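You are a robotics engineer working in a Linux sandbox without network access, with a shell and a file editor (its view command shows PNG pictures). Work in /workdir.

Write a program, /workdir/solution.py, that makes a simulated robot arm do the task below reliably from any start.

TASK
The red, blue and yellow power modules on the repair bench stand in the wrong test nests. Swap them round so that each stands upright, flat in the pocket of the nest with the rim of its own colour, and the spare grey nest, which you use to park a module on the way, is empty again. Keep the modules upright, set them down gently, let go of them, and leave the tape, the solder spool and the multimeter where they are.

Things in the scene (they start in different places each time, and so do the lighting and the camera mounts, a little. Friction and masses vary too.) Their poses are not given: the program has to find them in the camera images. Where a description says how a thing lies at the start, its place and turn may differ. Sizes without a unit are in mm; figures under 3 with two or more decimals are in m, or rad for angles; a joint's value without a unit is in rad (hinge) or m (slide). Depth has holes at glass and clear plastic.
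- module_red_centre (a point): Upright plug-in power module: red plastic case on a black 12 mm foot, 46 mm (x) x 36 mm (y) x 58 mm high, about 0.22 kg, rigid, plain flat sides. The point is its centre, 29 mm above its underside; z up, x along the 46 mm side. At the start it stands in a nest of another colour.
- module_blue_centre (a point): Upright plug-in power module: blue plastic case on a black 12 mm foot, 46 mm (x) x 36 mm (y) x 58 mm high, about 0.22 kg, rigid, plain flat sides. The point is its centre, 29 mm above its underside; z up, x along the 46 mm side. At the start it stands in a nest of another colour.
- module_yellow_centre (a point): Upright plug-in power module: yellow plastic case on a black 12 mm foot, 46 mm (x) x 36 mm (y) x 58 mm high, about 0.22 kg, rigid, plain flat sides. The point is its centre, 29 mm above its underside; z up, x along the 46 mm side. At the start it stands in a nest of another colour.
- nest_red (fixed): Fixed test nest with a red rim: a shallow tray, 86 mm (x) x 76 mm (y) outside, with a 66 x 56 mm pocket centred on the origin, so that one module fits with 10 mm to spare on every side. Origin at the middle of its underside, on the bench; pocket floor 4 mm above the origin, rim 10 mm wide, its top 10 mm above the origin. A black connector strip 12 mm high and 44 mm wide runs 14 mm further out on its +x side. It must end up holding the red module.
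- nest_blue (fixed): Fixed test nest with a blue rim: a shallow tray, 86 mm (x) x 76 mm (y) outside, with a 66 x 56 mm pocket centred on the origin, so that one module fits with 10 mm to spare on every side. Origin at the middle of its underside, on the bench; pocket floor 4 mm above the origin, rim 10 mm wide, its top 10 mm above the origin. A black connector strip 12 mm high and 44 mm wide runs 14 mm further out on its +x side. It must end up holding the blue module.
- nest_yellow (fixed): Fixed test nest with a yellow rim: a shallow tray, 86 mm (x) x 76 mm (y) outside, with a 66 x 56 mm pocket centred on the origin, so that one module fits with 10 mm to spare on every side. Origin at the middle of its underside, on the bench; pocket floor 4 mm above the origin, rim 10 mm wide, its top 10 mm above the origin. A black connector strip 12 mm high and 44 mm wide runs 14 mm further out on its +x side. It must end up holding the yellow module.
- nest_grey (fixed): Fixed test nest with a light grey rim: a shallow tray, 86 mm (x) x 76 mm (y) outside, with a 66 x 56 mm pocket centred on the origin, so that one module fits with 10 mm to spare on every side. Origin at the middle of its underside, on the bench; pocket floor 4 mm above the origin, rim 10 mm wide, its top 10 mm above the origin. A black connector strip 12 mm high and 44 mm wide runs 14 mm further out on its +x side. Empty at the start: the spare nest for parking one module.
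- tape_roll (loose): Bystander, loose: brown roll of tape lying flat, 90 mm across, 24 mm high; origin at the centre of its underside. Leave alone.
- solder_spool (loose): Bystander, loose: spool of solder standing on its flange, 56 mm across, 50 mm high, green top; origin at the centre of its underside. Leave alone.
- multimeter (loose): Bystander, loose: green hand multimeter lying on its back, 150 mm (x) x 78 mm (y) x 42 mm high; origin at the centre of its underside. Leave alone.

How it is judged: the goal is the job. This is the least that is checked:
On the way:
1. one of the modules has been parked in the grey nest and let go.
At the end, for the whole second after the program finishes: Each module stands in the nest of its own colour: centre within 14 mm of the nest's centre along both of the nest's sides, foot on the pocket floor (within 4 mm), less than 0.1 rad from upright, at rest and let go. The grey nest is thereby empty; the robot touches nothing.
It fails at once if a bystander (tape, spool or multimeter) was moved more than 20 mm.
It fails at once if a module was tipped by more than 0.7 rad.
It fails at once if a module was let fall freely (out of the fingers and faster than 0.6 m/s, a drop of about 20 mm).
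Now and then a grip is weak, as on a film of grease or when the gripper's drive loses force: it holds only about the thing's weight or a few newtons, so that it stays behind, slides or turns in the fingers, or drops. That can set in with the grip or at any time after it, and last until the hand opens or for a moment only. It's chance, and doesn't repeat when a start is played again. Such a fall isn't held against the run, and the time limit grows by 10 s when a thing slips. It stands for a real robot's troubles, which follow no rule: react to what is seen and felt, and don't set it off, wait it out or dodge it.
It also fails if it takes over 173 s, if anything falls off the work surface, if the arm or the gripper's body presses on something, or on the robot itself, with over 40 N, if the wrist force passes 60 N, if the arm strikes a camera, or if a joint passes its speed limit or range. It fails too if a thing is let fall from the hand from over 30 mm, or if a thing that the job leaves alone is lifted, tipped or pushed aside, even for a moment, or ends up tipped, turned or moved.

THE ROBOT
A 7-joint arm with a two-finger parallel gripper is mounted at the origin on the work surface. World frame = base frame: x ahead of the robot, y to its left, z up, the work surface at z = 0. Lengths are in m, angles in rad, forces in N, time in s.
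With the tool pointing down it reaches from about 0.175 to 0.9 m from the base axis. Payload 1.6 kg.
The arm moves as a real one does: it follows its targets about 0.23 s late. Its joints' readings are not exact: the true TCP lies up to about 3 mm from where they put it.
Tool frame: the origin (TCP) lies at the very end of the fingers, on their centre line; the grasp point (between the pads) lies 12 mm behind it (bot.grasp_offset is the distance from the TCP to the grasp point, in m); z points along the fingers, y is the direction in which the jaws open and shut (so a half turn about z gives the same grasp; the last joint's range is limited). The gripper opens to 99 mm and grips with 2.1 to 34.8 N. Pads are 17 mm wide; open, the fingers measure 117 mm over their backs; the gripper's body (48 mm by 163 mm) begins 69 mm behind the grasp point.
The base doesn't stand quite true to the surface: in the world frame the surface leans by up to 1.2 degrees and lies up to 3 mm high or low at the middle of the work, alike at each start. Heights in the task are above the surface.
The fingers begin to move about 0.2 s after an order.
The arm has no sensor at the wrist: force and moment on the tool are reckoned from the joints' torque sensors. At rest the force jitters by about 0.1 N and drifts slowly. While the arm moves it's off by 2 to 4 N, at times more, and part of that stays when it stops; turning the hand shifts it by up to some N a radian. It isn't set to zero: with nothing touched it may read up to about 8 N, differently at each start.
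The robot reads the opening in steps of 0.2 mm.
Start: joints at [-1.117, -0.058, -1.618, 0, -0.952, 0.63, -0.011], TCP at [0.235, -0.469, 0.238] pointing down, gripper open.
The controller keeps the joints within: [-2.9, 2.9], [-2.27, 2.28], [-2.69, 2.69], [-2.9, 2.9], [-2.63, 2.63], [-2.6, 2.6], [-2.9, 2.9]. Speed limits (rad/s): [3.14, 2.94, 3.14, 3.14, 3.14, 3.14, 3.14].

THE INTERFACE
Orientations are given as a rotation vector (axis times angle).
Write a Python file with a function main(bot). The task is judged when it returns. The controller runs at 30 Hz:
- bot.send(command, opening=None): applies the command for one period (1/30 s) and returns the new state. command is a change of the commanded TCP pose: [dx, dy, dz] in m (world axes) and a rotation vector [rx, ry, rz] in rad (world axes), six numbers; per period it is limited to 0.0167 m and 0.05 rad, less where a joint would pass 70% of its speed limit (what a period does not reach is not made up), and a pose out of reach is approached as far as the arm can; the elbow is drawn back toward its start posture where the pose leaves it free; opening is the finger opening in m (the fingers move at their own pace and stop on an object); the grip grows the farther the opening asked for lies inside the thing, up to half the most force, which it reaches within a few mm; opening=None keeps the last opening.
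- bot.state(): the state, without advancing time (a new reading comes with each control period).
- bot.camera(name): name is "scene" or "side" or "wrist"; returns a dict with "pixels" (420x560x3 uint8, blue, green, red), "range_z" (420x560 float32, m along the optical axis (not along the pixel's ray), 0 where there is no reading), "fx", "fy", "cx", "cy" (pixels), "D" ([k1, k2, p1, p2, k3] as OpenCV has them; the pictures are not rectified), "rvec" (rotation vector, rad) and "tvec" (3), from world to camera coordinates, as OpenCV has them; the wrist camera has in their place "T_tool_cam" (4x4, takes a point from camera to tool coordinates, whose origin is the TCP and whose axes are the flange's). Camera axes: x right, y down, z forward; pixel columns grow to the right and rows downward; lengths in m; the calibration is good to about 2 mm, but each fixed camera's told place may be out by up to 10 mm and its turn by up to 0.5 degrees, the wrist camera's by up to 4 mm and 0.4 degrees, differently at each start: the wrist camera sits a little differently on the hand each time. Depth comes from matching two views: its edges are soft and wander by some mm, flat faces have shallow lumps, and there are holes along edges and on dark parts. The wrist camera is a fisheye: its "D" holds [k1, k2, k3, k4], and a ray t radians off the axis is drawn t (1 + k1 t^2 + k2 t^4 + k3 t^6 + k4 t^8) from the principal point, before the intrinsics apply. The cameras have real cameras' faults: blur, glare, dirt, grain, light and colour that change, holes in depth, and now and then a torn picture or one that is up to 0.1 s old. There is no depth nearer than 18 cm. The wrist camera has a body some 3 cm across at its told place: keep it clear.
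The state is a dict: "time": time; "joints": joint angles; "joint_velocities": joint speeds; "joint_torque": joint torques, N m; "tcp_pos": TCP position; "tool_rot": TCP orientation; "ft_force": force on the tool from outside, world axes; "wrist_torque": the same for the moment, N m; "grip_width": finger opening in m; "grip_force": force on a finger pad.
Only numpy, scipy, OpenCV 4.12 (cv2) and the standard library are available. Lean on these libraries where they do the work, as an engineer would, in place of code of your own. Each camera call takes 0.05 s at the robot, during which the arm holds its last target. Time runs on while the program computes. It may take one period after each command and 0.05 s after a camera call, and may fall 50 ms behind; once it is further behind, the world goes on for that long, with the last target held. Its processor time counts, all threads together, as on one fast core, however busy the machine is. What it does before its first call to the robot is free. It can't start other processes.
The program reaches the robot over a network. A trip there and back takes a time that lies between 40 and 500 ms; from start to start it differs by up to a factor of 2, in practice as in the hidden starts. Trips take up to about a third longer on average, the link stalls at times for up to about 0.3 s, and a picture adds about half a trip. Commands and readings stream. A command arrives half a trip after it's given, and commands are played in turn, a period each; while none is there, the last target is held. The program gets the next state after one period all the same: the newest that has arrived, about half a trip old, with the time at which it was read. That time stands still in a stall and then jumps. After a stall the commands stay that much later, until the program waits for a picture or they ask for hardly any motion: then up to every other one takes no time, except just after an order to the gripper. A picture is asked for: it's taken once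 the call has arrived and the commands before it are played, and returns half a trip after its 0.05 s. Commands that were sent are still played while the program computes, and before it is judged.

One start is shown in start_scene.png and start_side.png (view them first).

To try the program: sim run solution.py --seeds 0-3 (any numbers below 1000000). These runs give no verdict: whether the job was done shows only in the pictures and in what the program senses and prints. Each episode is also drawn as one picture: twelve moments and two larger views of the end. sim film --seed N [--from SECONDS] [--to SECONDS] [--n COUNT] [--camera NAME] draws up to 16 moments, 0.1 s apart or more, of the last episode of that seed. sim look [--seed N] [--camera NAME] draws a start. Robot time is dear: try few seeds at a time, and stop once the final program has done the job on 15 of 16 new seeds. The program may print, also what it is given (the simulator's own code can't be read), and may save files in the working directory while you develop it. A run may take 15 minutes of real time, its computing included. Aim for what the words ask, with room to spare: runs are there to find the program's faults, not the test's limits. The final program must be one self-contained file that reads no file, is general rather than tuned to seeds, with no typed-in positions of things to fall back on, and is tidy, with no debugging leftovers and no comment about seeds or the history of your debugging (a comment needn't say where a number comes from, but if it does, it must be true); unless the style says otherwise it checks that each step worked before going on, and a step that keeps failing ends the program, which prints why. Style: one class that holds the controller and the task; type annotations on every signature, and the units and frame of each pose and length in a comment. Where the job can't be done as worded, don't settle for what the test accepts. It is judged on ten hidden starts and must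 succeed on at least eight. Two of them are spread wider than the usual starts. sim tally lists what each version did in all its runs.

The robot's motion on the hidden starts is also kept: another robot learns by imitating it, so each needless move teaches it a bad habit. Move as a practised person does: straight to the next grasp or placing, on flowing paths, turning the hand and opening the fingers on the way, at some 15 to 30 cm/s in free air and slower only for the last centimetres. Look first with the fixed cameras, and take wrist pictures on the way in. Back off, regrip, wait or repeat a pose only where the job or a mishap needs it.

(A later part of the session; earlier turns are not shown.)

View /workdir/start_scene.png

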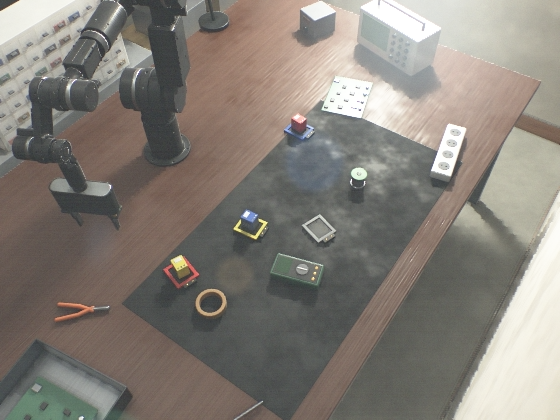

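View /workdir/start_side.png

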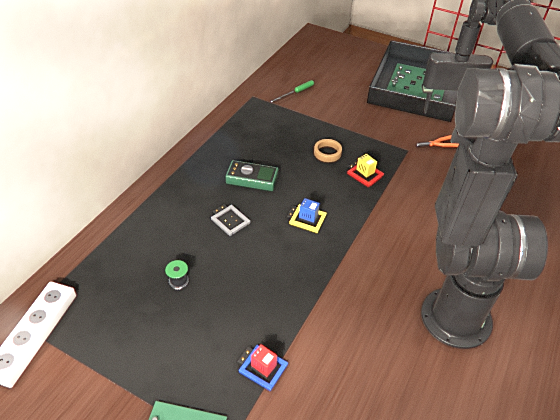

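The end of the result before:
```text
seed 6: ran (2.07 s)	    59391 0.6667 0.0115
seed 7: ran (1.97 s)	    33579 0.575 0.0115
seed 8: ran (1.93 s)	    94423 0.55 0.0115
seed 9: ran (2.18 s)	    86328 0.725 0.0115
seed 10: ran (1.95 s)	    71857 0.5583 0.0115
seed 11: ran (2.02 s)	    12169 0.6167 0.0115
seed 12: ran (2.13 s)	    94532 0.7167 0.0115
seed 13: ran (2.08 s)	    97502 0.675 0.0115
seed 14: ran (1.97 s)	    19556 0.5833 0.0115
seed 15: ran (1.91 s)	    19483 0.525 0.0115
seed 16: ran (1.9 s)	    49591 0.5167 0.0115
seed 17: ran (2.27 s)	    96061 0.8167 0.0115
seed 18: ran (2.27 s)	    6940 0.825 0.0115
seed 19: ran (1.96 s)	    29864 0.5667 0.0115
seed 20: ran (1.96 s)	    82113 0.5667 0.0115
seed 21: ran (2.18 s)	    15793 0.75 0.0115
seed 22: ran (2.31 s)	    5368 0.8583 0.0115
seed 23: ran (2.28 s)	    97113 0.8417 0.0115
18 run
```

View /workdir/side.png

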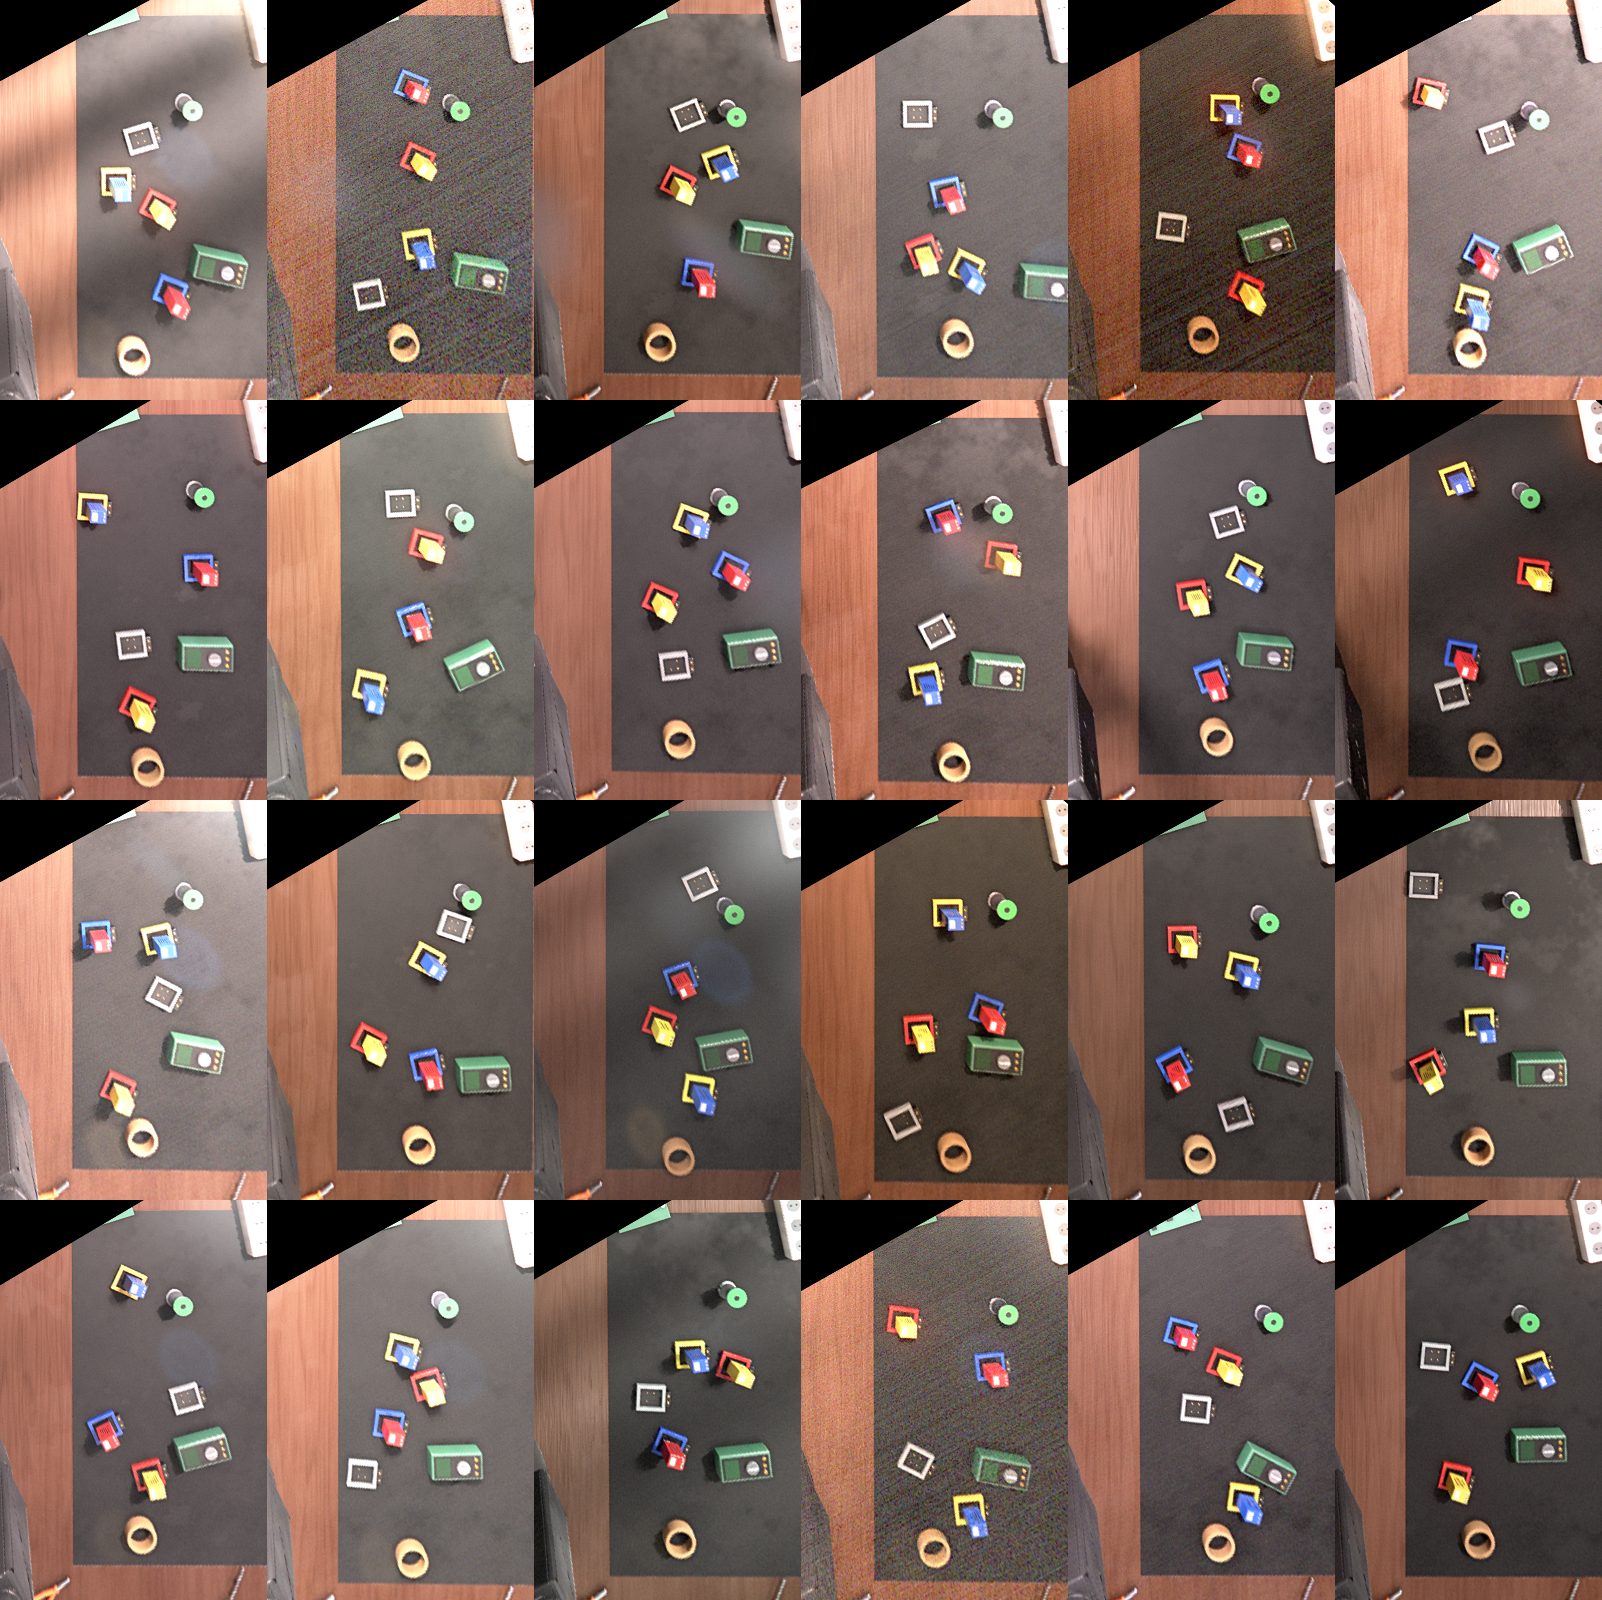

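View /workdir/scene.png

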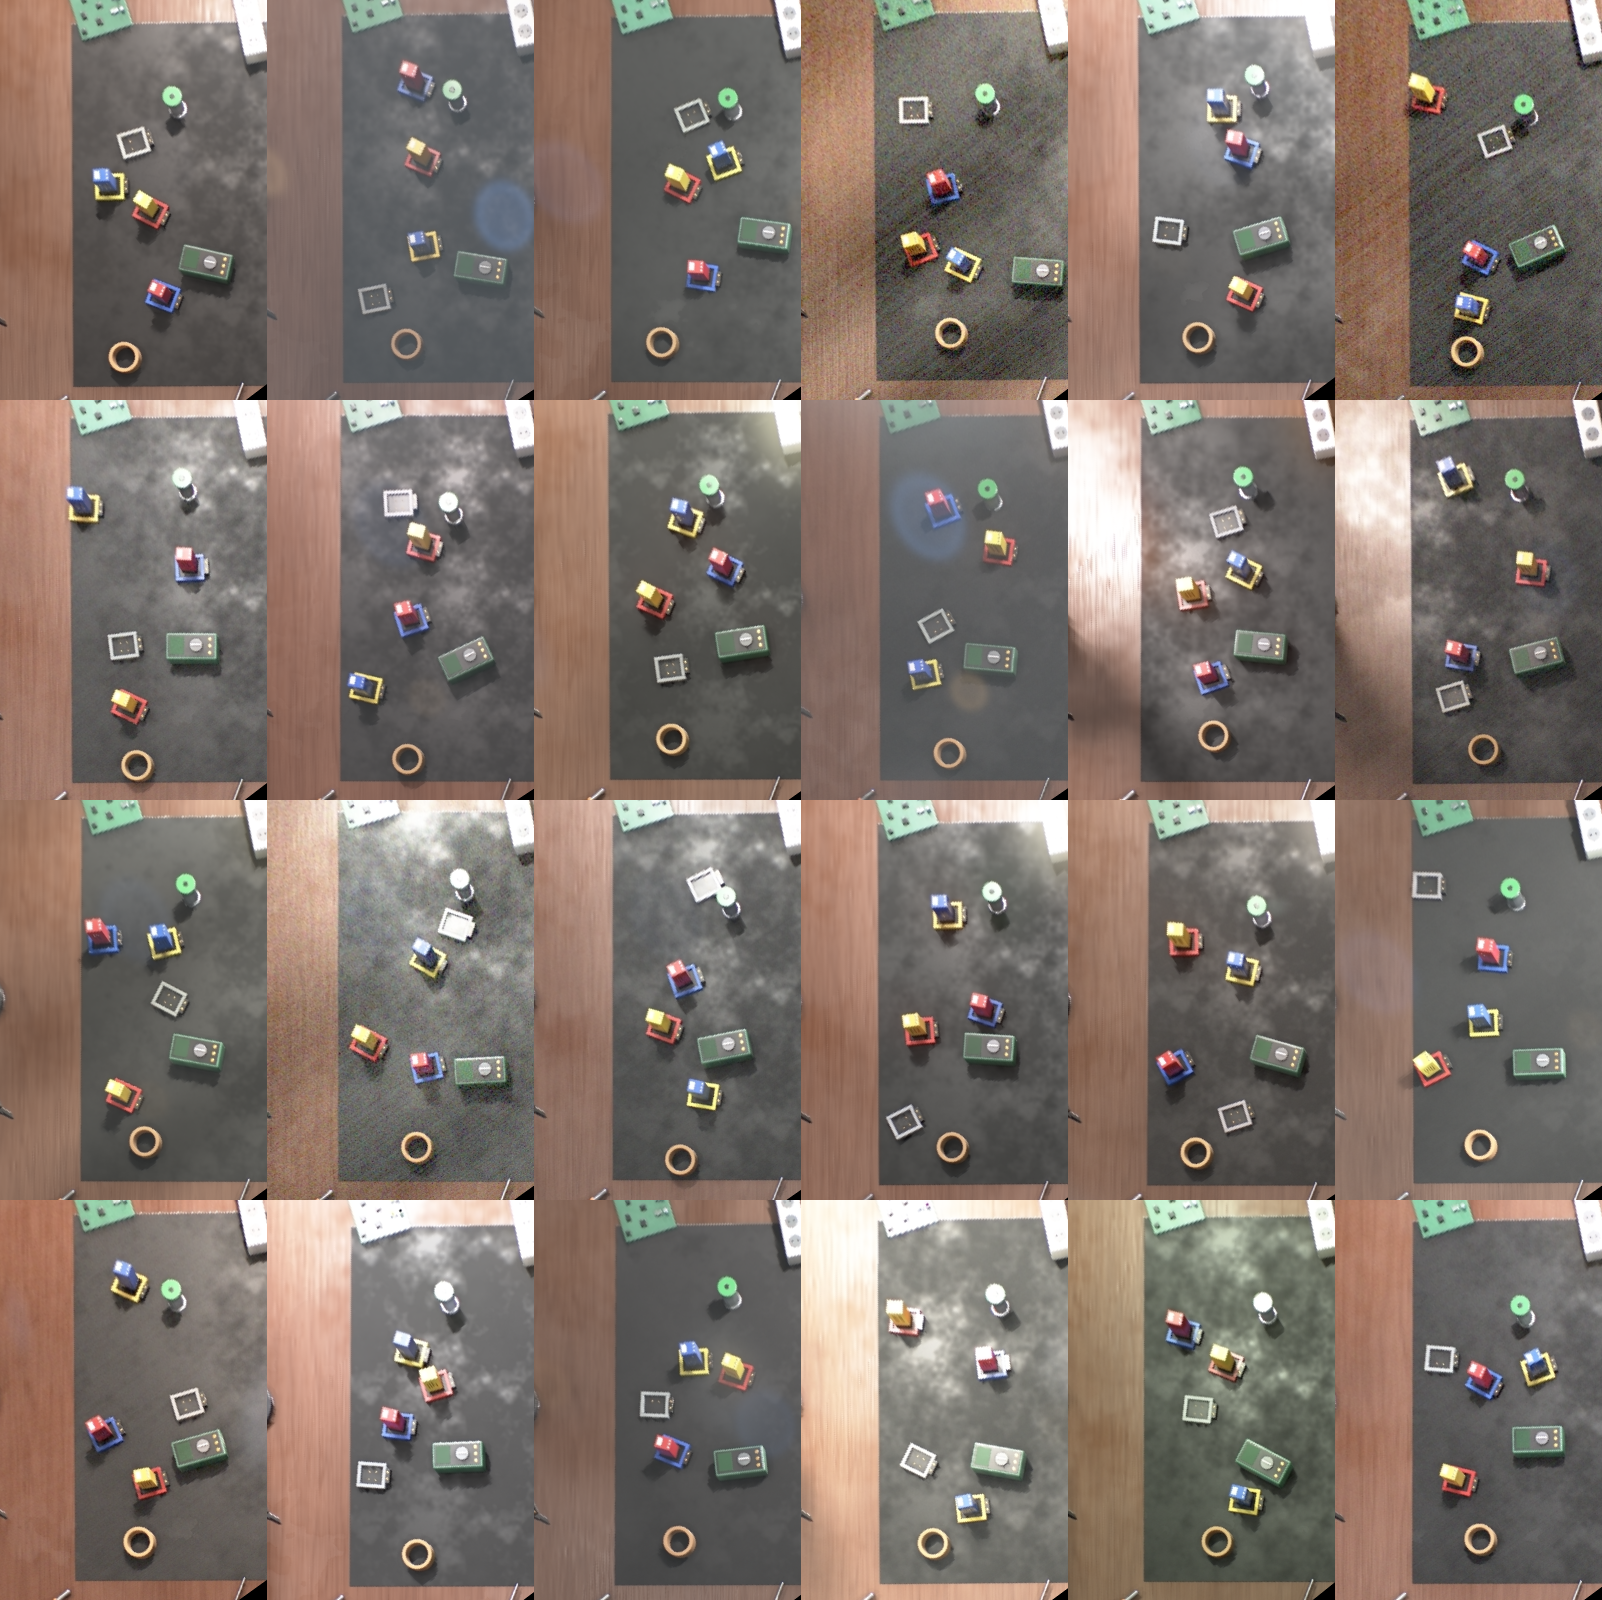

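```bash
cd /workdir; cat > probe.py <<'E'
import pickle, numpy as np, cv2
from scipy.spatial.transform import Rotation as R
def main(bot):
    c=bot.camera('side'); b,g,r=cv2.split(cv2.GaussianBlur(c['pixels'].astype('f'),(0,0),4))
    s=np.minimum(r,g)-b-abs(r-g); s[:100]=0;s[:,:120]=0
    v,u=np.unravel_index(s.argmax(),s.shape)
    Rm=R.from_rotvec(c['rvec']).as_matrix(); o=-c['tvec']@Rm; d=np.array([(u-c['cx'])/c['fx'],(v-c['cy'])/c['fy'],1])@Rm
    p=o+d*(.04-o[2])/d[2]; print(p)
    st=bot.state(); x=R.from_rotvec(st['tool_rot']).as_matrix()[:,0]
    cmd=np.r_[st['tcp_pos'],np.arctan2(x[1],x[0])]; log=[];pics=[]
    def go(t,T,op=None):
        nonlocal cmd
        n=int(T*30); st=np.tile((np.array(t)-cmd)/n,(n,1)); w=np.hanning(14);w/=w.sum()
        for dd in np.array([np.convolve(k,w) for k in st.T]).T:
            cmd=cmd+dd; log.append((cmd,bot.send([*dd[:3],0,0,dd[3]],op)))
    def pic():
        a=bot.state();c=bot.camera('wrist');pics.append((a,c,bot.state()));log.append((cmd,bot.state()))
    go([p[0],p[1],.16,np.pi],2.2,.075);pic();pic()
    go([p[0],p[1],.10,np.pi],.4);pic();pic()
    go([p[0],p[1],.10,np.pi],.6,.036);pic()
    go([.5,.2,.1,np.pi],2);pic();pic()
    pickle.dump((log,pics),open('data/probe.pkl','wb'))
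    for cm,s in log[::2]: print(s['time'],np.round(cm[:3]*1e3,1),np.round((s['tcp_pos']-cm[:3])*1e3,1),np.round(s['ft_force'],1),round(s['grip_width'],4),np.round(s['joints'],2))
    print(pics[0][1].keys())
E
sim run probe.py --seeds 0; python3 -c "
import pickle,cv2,numpy as np
l,p=pickle.load(open('data/probe.pkl','rb'))
cv2.imwrite('a.png',cv2.resize(np.vstack([np.hstack([p[i][1]['pixels'] for i in k]) for k in((0,3),(4,6))]),None,fx=1.6,fy=1.6,interpolation=cv2.INTER_CUBIC))"
```

View /workdir/a.png

```text
seed 0: ran (10.65 s)
  peaks (forces smoothed over 0.04 s; joint_speed as a share of its limit): {'wrist_N': 0.52, 'joint_speed': 0.14}
  printed:
    [ 0.39871614 -0.10988278  0.04      ]
    0.25 [ 235.3 -469.2  238.5] [-0.  0. -0.] [ 1.5  1.4 -2.6] 0.0992 [-1.12 -0.06 -1.62  0.   -0.95  0.63 -0.01]
    0.325 [ 235.5 -468.9  238.4] [-0.1 -0.3  0.1] [ 1.5  1.6 -2.5] 0.0992 [-1.12 -0.06 -1.62  0.   -0.95  0.63 -0.01]
    0.3833 [ 236.3 -467.2  238. ] [-1.  -2.   0.4] [ 1.6  1.4 -2.7] 0.0992 [-1.12 -0.06 -1.62  0.   -0.95  0.63 -0.01]
    0.45 [ 238.4 -462.5  237. ] [-3.  -6.7  1.5] [ 1.7  1.4 -2.5] 0.0992 [-1.12 -0.06 -1.62  0.   -0.95  0.63 -0.01]
    0.525 [ 241.9 -454.7  235.3] [ -6.6 -14.5   3.1] [ 1.5  1.4 -2.7] 0.0992 [-1.12 -0.06 -1.62  0.   -0.95  0.63 -0.01]
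    0.5833 [ 246.5 -444.6  233.1] [-11.2 -24.5   5.4] [ 1.5  1.6 -3. ] 0.0992 [-1.12 -0.06 -1.62  0.   -0.95  0.63 -0.01]
    0.65 [ 251.4 -433.8  230.7] [-16.  -35.3   7.9] [ 1.7  1.3 -2.1] 0.0899 [-1.12 -0.06 -1.62  0.   -0.95  0.63 -0.01]
    0.7167 [ 256.4 -422.9  228.4] [-20.1 -45.2  10.2] [ 1.1  1.9 -3.8] 0.079 [-1.11 -0.06 -1.62  0.   -0.95  0.63 -0.01]
    0.7917 [ 261.3 -412.   226. ] [-23.2 -52.1  11.4] [ 0.7  1.9 -2.5] 0.0758 [-1.11 -0.07 -1.63  0.   -0.95  0.62 -0.02]
    0.85 [ 266.3 -401.1  223.6] [-25.9 -57.6  12.3] [ 1.6  0.6 -2.5] 0.0753 [-1.1  -0.07 -1.64 -0.   -0.96  0.62 -0.03]
    0.925 [ 271.2 -390.3  221.2] [-26.7 -59.3  12.6] [ 1.   1.  -3.4] 0.075 [-1.08 -0.09 -1.66  0.   -0.96  0.61 -0.04]
    0.9833 [ 276.2 -379.4  218.9] [-28.  -61.9  13.4] [ 1.1  1.7 -3. ] 0.075 [-1.07 -0.1  -1.67  0.   -0.97  0.61 -0.05]
    1.05 [ 281.1 -368.5  216.5] [-28.2 -62.7  14. ] [ 0.2  1.2 -3.9] 0.075 [-1.05 -0.12 -1.69  0.   -0.97  0.6  -0.06]
    1.125 [ 286.1 -357.6  214.1] [-27.7 -62.   14.2] [ 0.1  1.7 -2.7] 0.075 [-1.03 -0.14 -1.71 -0.   -0.98  0.59 -0.08]
    1.1917 [ 291.  -346.7  211.7] [-27.7 -62.3  14.3] [-0.2  2.1 -3.2] 0.075 [-1.01 -0.15 -1.73  0.   -0.98  0.59 -0.09]
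    1.25 [ 296.  -335.8  209.3] [-28.4 -63.8  14.6] [-0.7  0.4 -2.1] 0.075 [-0.99 -0.17 -1.74  0.   -0.99  0.58 -0.1 ]
    1.3167 [ 300.9 -324.9  207. ] [-28.4 -63.9  14.5] [-1.2  2.4 -4. ] 0.075 [-0.97 -0.18 -1.76  0.   -0.99  0.57 -0.11]
    1.3917 [ 305.9 -314.   204.6] [-27.8 -62.6  14.2] [-1.1  2.3 -4.4] 0.075 [-0.95 -0.2  -1.78  0.   -1.    0.57 -0.13]
    1.45 [ 310.8 -303.1  202.2] [-28.5 -64.   14.5] [-1.3  1.  -3.5] 0.075 [-0.93 -0.21 -1.79  0.   -1.    0.56 -0.14]
    1.5167 [ 315.8 -292.3  199.8] [-28.5 -64.   14.5] [-2.   1.4 -2.1] 0.075 [-0.91 -0.22 -1.81  0.   -1.    0.56 -0.15]
    1.5833 [ 320.7 -281.4  197.5] [-28.5 -64.   14.5] [-0.6  1.7 -3.1] 0.075 [-0.88 -0.24 -1.82  0.   -1.01  0.55 -0.16]
    1.65 [ 325.7 -270.5  195.1] [-28.5 -64.   14.6] [-0.7  2.5 -4.7] 0.075 [-0.86 -0.25 -1.84  0.   -1.01  0.54 -0.17]
    1.725 [ 330.6 -259.6  192.7] [-27.9 -62.6  14.2] [-2.6  1.8 -3.7] 0.075 [-0.83 -0.26 -1.85  0.   -1.01  0.54 -0.18]
    1.7833 [ 335.6 -248.7  190.3] [-28.6 -64.   14.6] [-3.2  1.3 -1.8] 0.075 [-0.81 -0.27 -1.86  0.   -1.02  0.53 -0.18]
    1.85 [ 340.5 -237.8  187.9] [-28.6 -64.   14.5] [-2.2  0.7 -3.2] 0.075 [-0.78 -0.28 -1.88  0.   -1.02  0.53 -0.19]
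    1.925 [ 345.5 -226.9  185.6] [-28.  -62.7  14.2] [-2.1  1.2 -3.8] 0.075 [-0.75 -0.29 -1.89  0.   -1.02  0.52 -0.2 ]
    1.9833 [ 350.4 -216.   183.2] [-28.6 -64.1  14.5] [-2.5  1.  -3.8] 0.075 [-0.73 -0.3  -1.9   0.   -1.03  0.52 -0.21]
    2.0583 [ 355.4 -205.2  180.8] [-28.  -62.7  14.2] [-4.2  0.2 -3.8] 0.075 [-0.7  -0.31 -1.91  0.   -1.03  0.51 -0.21]
    2.125 [ 360.3 -194.3  178.4] [-28.  -62.7  14.2] [-4.3  0.8 -4.5] 0.075 [-0.67 -0.32 -1.92  0.   -1.03  0.51 -0.22]
    2.1833 [ 365.3 -183.4  176.1] [-28.6 -64.1  14.5] [-3.9  0.6 -2.4] 0.075 [-0.65 -0.32 -1.93  0.   -1.03  0.5  -0.22]
    2.2583 [ 370.2 -172.5  173.7] [-28.  -62.8  14.2] [-4.9  0.4 -3.1] 0.075 [-0.62 -0.33 -1.94  0.   -1.03  0.5  -0.23]
    2.325 [ 375.2 -161.6  171.3] [-28.1 -62.8  14.2] [-4.4 -0.5 -3.7] 0.075 [-0.59 -0.33 -1.94  0.   -1.03  0.5  -0.24]
    2.3833 [ 380.1 -150.7  168.9] [-28.7 -64.1  14.5] [-4.9  1.1 -3.8] 0.075 [-0.56 -0.34 -1.95  0.   -1.03  0.49 -0.24]
    2.45 [ 385.1 -139.8  166.5] [-28.9 -64.1  14.4] [-4.9  0.6 -3. ] 0.075 [-0.53 -0.34 -1.96  0.   -1.03  0.49 -0.25]
    2.5167 [ 389.9 -129.2  164.2] [-29.1 -63.7  14.3] [-4.7 -0.1 -2.6] 0.075 [-0.51 -0.34 -1.96  0.   -1.03  0.49 -0.25]
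    2.5917 [ 394.1 -120.1  162.2] [-27.8 -60.5  13.6] [-5.4  0.4 -3.8] 0.075 [-0.47 -0.34 -1.97  0.   -1.03  0.48 -0.25]
    2.65 [ 396.9 -113.8  160.9] [-26.3 -57.3  13.1] [-5.4 -0.5 -3.9] 0.075 [-0.45 -0.34 -1.97  0.   -1.03  0.48 -0.26]
    2.7167 [ 398.3 -110.8  160.2] [-22.7 -49.5  11.6] [-6.2  0.5 -3.8] 0.075 [-0.42 -0.34 -1.98  0.   -1.03  0.48 -0.26]
    2.7833 [ 398.7 -109.9  160. ] [-18.1 -39.6   9.5] [-5.5 -0.3 -4. ] 0.075 [-0.39 -0.33 -1.98  0.   -1.02  0.47 -0.27]
    2.85 [ 398.7 -109.9  160. ] [-13.5 -29.2   7.1] [-5.9 -1.7 -3.4] 0.075 [-0.36 -0.33 -1.98  0.   -1.02  0.47 -0.27]
    3.4417 [ 398.7 -109.9  160. ] [-0.5 -0.6 -0.1] [-7.1 -1.6 -2.7] 0.075 [-0.29 -0.31 -1.98  0.   -1.01  0.46 -0.28]
    3.5083 [ 398.7 -109.9  160. ] [-0.4 -0.5 -0.1] [-7.3 -1.  -2.5] 0.075 [-0.28 -0.31 -1.98  0.   -1.01  0.46 -0.28]
    3.575 [ 398.7 -109.9  159.2] [-0.3 -0.3  0.7] [-7.6 -0.9 -2.6] 0.075 [-0.28 -0.31 -1.98  0.   -1.01  0.46 -0.28]
    3.6417 [ 398.7 -109.9  156.4] [-0.2 -0.3  3.5] [-7.2 -1.5 -3.1] 0.075 [-0.28 -0.31 -1.98  0.   -1.01  0.46 -0.28]
    3.7167 [ 398.7 -109.9  150.6] [-0.1 -0.2  9.3] [-7.3 -1.  -3.3] 0.075 [-0.28 -0.31 -1.98  0.   -1.01  0.46 -0.28]
    3.775 [ 398.7 -109.9  142.2] [-0.1 -0.1 17.7] [-7.3 -1.2 -3.2] 0.075 [-0.28 -0.31 -1.98  0.   -1.01  0.46 -0.28]
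    3.85 [ 398.7 -109.9  132.5] [ 0.1 -0.2 27.4] [-7.6 -1.5 -2.9] 0.075 [-0.28 -0.31 -1.98  0.   -1.01  0.46 -0.28]
    3.9083 [ 398.7 -109.9  122.5] [ 0.6 -0.3 37.1] [-6.8 -1.  -2.9] 0.075 [-0.28 -0.31 -1.98  0.   -1.01  0.46 -0.28]
    3.9833 [ 398.7 -109.9  113.3] [ 1.1 -0.4 44.2] [-6.8 -0.4 -1.9] 0.075 [-0.28 -0.31 -1.98  0.   -1.01  0.46 -0.28]
    4.0417 [ 398.7 -109.9  106.1] [ 1.2 -0.4 47.6] [-6.3 -0.1 -2.2] 0.075 [-0.28 -0.31 -1.99  0.   -1.    0.45 -0.28]
    4.1083 [ 398.7 -109.9  101.9] [ 1.  -0.4 45.3] [-5.6 -1.2 -1.9] 0.075 [-0.28 -0.3  -2.    0.   -1.    0.45 -0.28]
    4.1833 [ 398.7 -109.9  100.3] [ 0.5 -0.2 37.6] [-6.4 -0.6 -3.1] 0.075 [-0.28 -0.3  -2.01  0.   -0.99  0.44 -0.28]
    4.2417 [ 398.7 -109.9  100. ] [ 0.1 -0.1 29.9] [-5.7 -1.8 -1.9] 0.075 [-0.28 -0.29 -2.02  0.   -0.98  0.43 -0.28]
    4.5833 [ 398.7 -109.9  100. ] [-0.4  0.   2.1] [-6.  -0.9 -2.4] 0.075 [-0.28 -0.26 -2.06  0.   -0.95  0.39 -0.28]
    4.9167 [ 398.7 -109.9  100. ] [ 0.3 -0.2  0.6] [-6.4 -0.5 -2.7] 0.075 [-0.28 -0.26 -2.06  0.   -0.95  0.39 -0.28]
    4.9833 [ 398.7 -109.9  100. ] [ 0.2 -0.1  0.4] [-6.9 -0.7 -3.3] 0.075 [-0.28 -0.26 -2.06  0.   -0.95  0.39 -0.28]
    5.0583 [ 398.7 -109.9  100. ] [ 0.2 -0.1  0.3] [-6.6 -0.8 -3.1] 0.075 [-0.28 -0.26 -2.06  0.   -0.95  0.39 -0.28]
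    5.1167 [ 398.7 -109.9  100. ] [ 0.1 -0.1  0.2] [-6.9 -0.9 -2.9] 0.075 [-0.28 -0.26 -2.06  0.   -0.95  0.39 -0.28]
    5.1833 [ 398.7 -109.9  100. ] [ 0.1 -0.1  0.1] [-7.  -1.  -2.8] 0.075 [-0.28 -0.26 -2.06  0.   -0.95  0.39 -0.28]
    5.25 [ 398.7 -109.9  100. ] [ 0.  -0.1  0.1] [-7.2 -1.4 -2.7] 0.075 [-0.28 -0.26 -2.06  0.   -0.95  0.39 -0.28]
    5.3167 [ 398.7 -109.9  100. ] [ 0.  -0.1  0. ] [-7.  -1.2 -2.7] 0.0659 [-0.28 -0.26 -2.06  0.   -0.95  0.39 -0.28]
    5.3917 [ 398.7 -109.9  100. ] [ 0.  -0.1  0. ] [-7.  -1.  -2.6] 0.048 [-0.28 -0.26 -2.06  0.   -0.95  0.39 -0.28]
    5.45 [ 398.7 -109.9  100. ] [ 0.1 -0.1  0. ] [-6.9 -1.1 -2.6] 0.0396 [-0.28 -0.26 -2.06  0.   -0.95  0.39 -0.28]
    5.5167 [ 398.7 -109.9  100. ] [ 0.1 -0.1  0. ] [-7.  -1.2 -2.7] 0.0368 [-0.28 -0.26 -2.06  0.   -0.95  0.39 -0.28]
    5.5917 [ 398.7 -109.9  100. ] [ 0.  -0.1  0. ] [-7.1 -1.1 -2.8] 0.0362 [-0.28 -0.26 -2.06  0.   -0.95  0.39 -0.28]
    5.65 [ 398.7 -109.9  100. ] [ 0.  -0.1 -0. ] [-7.1 -1.1 -2.6] 0.036 [-0.28 -0.26 -2.06  0.   -0.95  0.39 -0.28]
    5.7167 [ 398.7 -109.9  100. ] [ 0.  -0.1  0. ] [-6.7 -1.2 -3. ] 0.036 [-0.28 -0.26 -2.06 -0.   -0.95  0.39 -0.28]
    5.7833 [ 398.7 -109.9  100. ] [ 0.1 -0.1  0. ] [-6.7 -1.4 -2.8] 0.036 [-0.28 -0.26 -2.06 -0.   -0.95  0.39 -0.28]
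    5.85 [ 398.7 -109.9  100. ] [ 0.  -0.1 -0. ] [-6.7 -1.3 -2.8] 0.036 [-0.28 -0.26 -2.06  0.   -0.95  0.39 -0.28]
    5.9167 [ 398.7 -109.9  100. ] [ 0.1 -0.1  0. ] [-6.5 -1.3 -2.8] 0.036 [-0.28 -0.26 -2.06 -0.   -0.95  0.39 -0.28]
    6.2583 [ 398.7 -109.9  100. ] [ 0.1 -0.1 -0. ] [-6.6 -1.2 -2.9] 0.036 [-0.28 -0.26 -2.06 -0.   -0.95  0.39 -0.28]
    6.325 [ 398.8 -109.6  100. ] [-0.  -0.4  0. ] [-6.6 -1.4 -2.9] 0.036 [-0.28 -0.26 -2.06 -0.   -0.95  0.39 -0.28]
    6.3917 [ 399.3 -107.9  100. ] [-0.6 -2.1  0. ] [-6.6 -1.4 -2.8] 0.036 [-0.28 -0.26 -2.06 -0.   -0.95  0.39 -0.28]
    6.4667 [ 400.8 -103.6  100. ] [-2.  -6.5  0. ] [-6.7 -1.2 -2.7] 0.036 [-0.28 -0.26 -2.06 -0.   -0.95  0.39 -0.28]
    6.525 [403.2 -96.1 100. ] [ -4.4 -13.9  -0. ] [-6.7 -1.2 -3. ] 0.036 [-0.28 -0.26 -2.06 -0.   -0.95  0.39 -0.28]
    6.5917 [406.3 -86.6 100. ] [ -7.5 -23.3  -0. ] [-6.6 -1.1 -2.8] 0.036 [-0.28 -0.26 -2.06 -0.   -0.95  0.39 -0.28]
    6.6583 [409.7 -76.3 100. ] [-10.8 -33.2  -0. ] [-6.4 -0.6 -2.6] 0.036 [-0.28 -0.26 -2.06 -0.   -0.95  0.39 -0.28]
    6.7333 [413.1 -66.  100. ] [-13.6 -41.5  -0.1] [-6.  -1.4 -3.4] 0.036 [-0.28 -0.26 -2.06 -0.   -0.95  0.39 -0.28]
    6.7917 [416.4 -55.7 100. ] [-16.2 -48.7  -0.3] [-7.5 -1.6 -3.1] 0.036 [-0.27 -0.26 -2.06 -0.   -0.95  0.39 -0.27]
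    6.8667 [419.8 -45.3 100. ] [-17.6 -52.5  -0.5] [-7.5 -0.  -3.3] 0.036 [-0.25 -0.26 -2.06 -0.   -0.95  0.39 -0.25]
    6.9333 [423.2 -35.  100. ] [-18.2 -55.1  -0.4] [-6.1 -1.5 -3.2] 0.036 [-0.23 -0.25 -2.06 -0.   -0.95  0.39 -0.23]
    7.0 [426.6 -24.7 100. ] [-18.4 -56.6  -0.2] [-6.7 -1.5 -4.2] 0.036 [-0.21 -0.25 -2.05 -0.   -0.95  0.39 -0.21]
    7.0583 [429.9 -14.3 100. ] [-19.  -58.6  -0.2] [-7.  -0.7 -2.7] 0.036 [-0.19 -0.25 -2.05 -0.   -0.95  0.39 -0.19]
    7.125 [433.3  -4.  100. ] [-19.2 -59.2  -0.2] [-6.5 -0.8 -1.8] 0.036 [-0.17 -0.24 -2.05 -0.   -0.94  0.39 -0.17]
    7.2 [436.7   6.3 100. ] [-19.  -58.6  -0.2] [-5.6  0.1 -3.6] 0.036 [-0.14 -0.24 -2.04 -0.   -0.94  0.4  -0.14]
    7.2583 [440.1  16.7 100. ] [-19.6 -60.3  -0.2] [-6.3 -1.2 -3.4] 0.036 [-0.12 -0.23 -2.04 -0.   -0.94  0.4  -0.12]
    7.325 [443.4  27.  100. ] [-19.7 -60.6  -0.2] [-6.6 -2.  -3.8] 0.036 [-0.09 -0.23 -2.03 -0.   -0.94  0.4  -0.09]
    7.3917 [446.8  37.3 100. ] [-19.7 -60.7  -0.2] [-5.8 -1.3 -3.4] 0.036 [-0.07 -0.22 -2.03 -0.   -0.93  0.4  -0.07]
    7.4583 [450.2  47.6 100. ] [-19.8 -60.8  -0.2] [-6.1 -1.3 -3.3] 0.036 [-0.04 -0.21 -2.02 -0.   -0.93  0.4  -0.05]
    7.525 [453.6  58.  100. ] [-19.8 -60.9  -0.2] [-5.4 -1.3 -2.8] 0.036 [-0.02 -0.2  -2.01 -0.   -0.93  0.4  -0.02]
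    7.5917 [457.   68.3 100. ] [-19.9 -60.9  -0.2] [-6.  -0.9 -3.7] 0.036 [ 0.   -0.19 -2.01 -0.   -0.92  0.4   0.  ]
    7.6667 [460.3  78.6 100. ] [-19.5 -59.7  -0.2] [-5.9 -0.4 -3.4] 0.036 [ 0.03 -0.18 -2.   -0.   -0.92  0.41  0.03]
    7.725 [463.7  89.  100. ] [-19.9 -60.9  -0.2] [-6.3 -1.  -4.3] 0.036 [ 0.05 -0.17 -1.99 -0.   -0.91  0.41  0.05]
    7.7917 [467.1  99.3 100. ] [-19.9 -61.   -0.2] [-6.1 -1.  -3.3] 0.036 [ 0.07 -0.16 -1.98 -0.   -0.91  0.41  0.07]
    7.8667 [470.5 109.6 100. ] [-19.5 -59.7  -0.2] [-5.9 -1.  -3. ] 0.036 [ 0.1  -0.15 -1.97 -0.   -0.9   0.42  0.1 ]
    7.925 [473.8 119.9 100. ] [-20.  -61.   -0.2] [-6.1 -2.4 -4.8] 0.036 [ 0.12 -0.14 -1.96 -0.   -0.9   0.42  0.11]
    8.0 [477.2 130.3 100. ] [-19.6 -59.7  -0.2] [-6.7 -0.9 -2.5] 0.036 [ 0.14 -0.12 -1.95 -0.   -0.9   0.42  0.14]
    8.0583 [480.6 140.6 100. ] [-20.  -60.9  -0.2] [-5.5 -1.5 -3.4] 0.036 [ 0.16 -0.11 -1.94 -0.   -0.89  0.42  0.16]
    8.1333 [484.  150.9 100. ] [-19.6 -59.7  -0.2] [-6.4 -1.7 -3.4] 0.036 [ 0.18 -0.09 -1.92 -0.   -0.89  0.43  0.18]
    8.1917 [487.3 161.3 100. ] [-20.1 -61.   -0.2] [-6.  -1.9 -3.1] 0.036 [ 0.2  -0.08 -1.91 -0.   -0.88  0.43  0.2 ]
    8.2583 [490.7 171.6 100. ] [-20.  -61.   -0.2] [-5.8 -1.  -3.4] 0.036 [ 0.22 -0.07 -1.9  -0.   -0.88  0.44  0.22]
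    8.325 [494.  181.7 100. ] [-19.8 -60.8  -0.1] [-6.3 -3.2 -1.9] 0.036 [ 0.24 -0.05 -1.88 -0.   -0.87  0.44  0.24]
    8.4 [496.8 190.3 100. ] [-18.7 -57.9   0. ] [-7.1 -0.6 -3.2] 0.036 [ 0.26 -0.03 -1.87 -0.   -0.86  0.44  0.26]
    8.4583 [498.8 196.3 100. ] [-17.6 -54.9   0.1] [-5.5 -1.7 -3.3] 0.036 [ 0.27 -0.02 -1.85 -0.   -0.86  0.45  0.27]
    8.525 [499.7 199.2 100. ] [-15.1 -47.5   0.1] [-6.7 -1.9 -3.8] 0.036 [ 0.29 -0.   -1.84 -0.   -0.85  0.45  0.29]
    8.6 [500. 200. 100.] [-11.5 -36.8   0.1] [-5.6 -2.7 -3.8] 0.036 [ 0.31  0.01 -1.82 -0.   -0.85  0.46  0.31]
    8.6583 [500. 200. 100.] [ -8.7 -28.2   0. ] [-7.  -1.6 -3.3] 0.036 [ 0.33  0.03 -1.81 -0.   -0.84  0.46  0.32]
    9.275 [500. 200. 100.] [ 0.1 -0.7  0.4] [-6.9 -1.7 -2.2] 0.036 [ 0.37  0.07 -1.76 -0.   -0.83  0.48  0.37]
    dict_keys(['pixels', 'range_z', 'fx', 'fy', 'cx', 'cy', 'D', 'T_tool_cam'])
seed 0 drawn, picture: /workdir/pics/film_25_0.png
1 run
```

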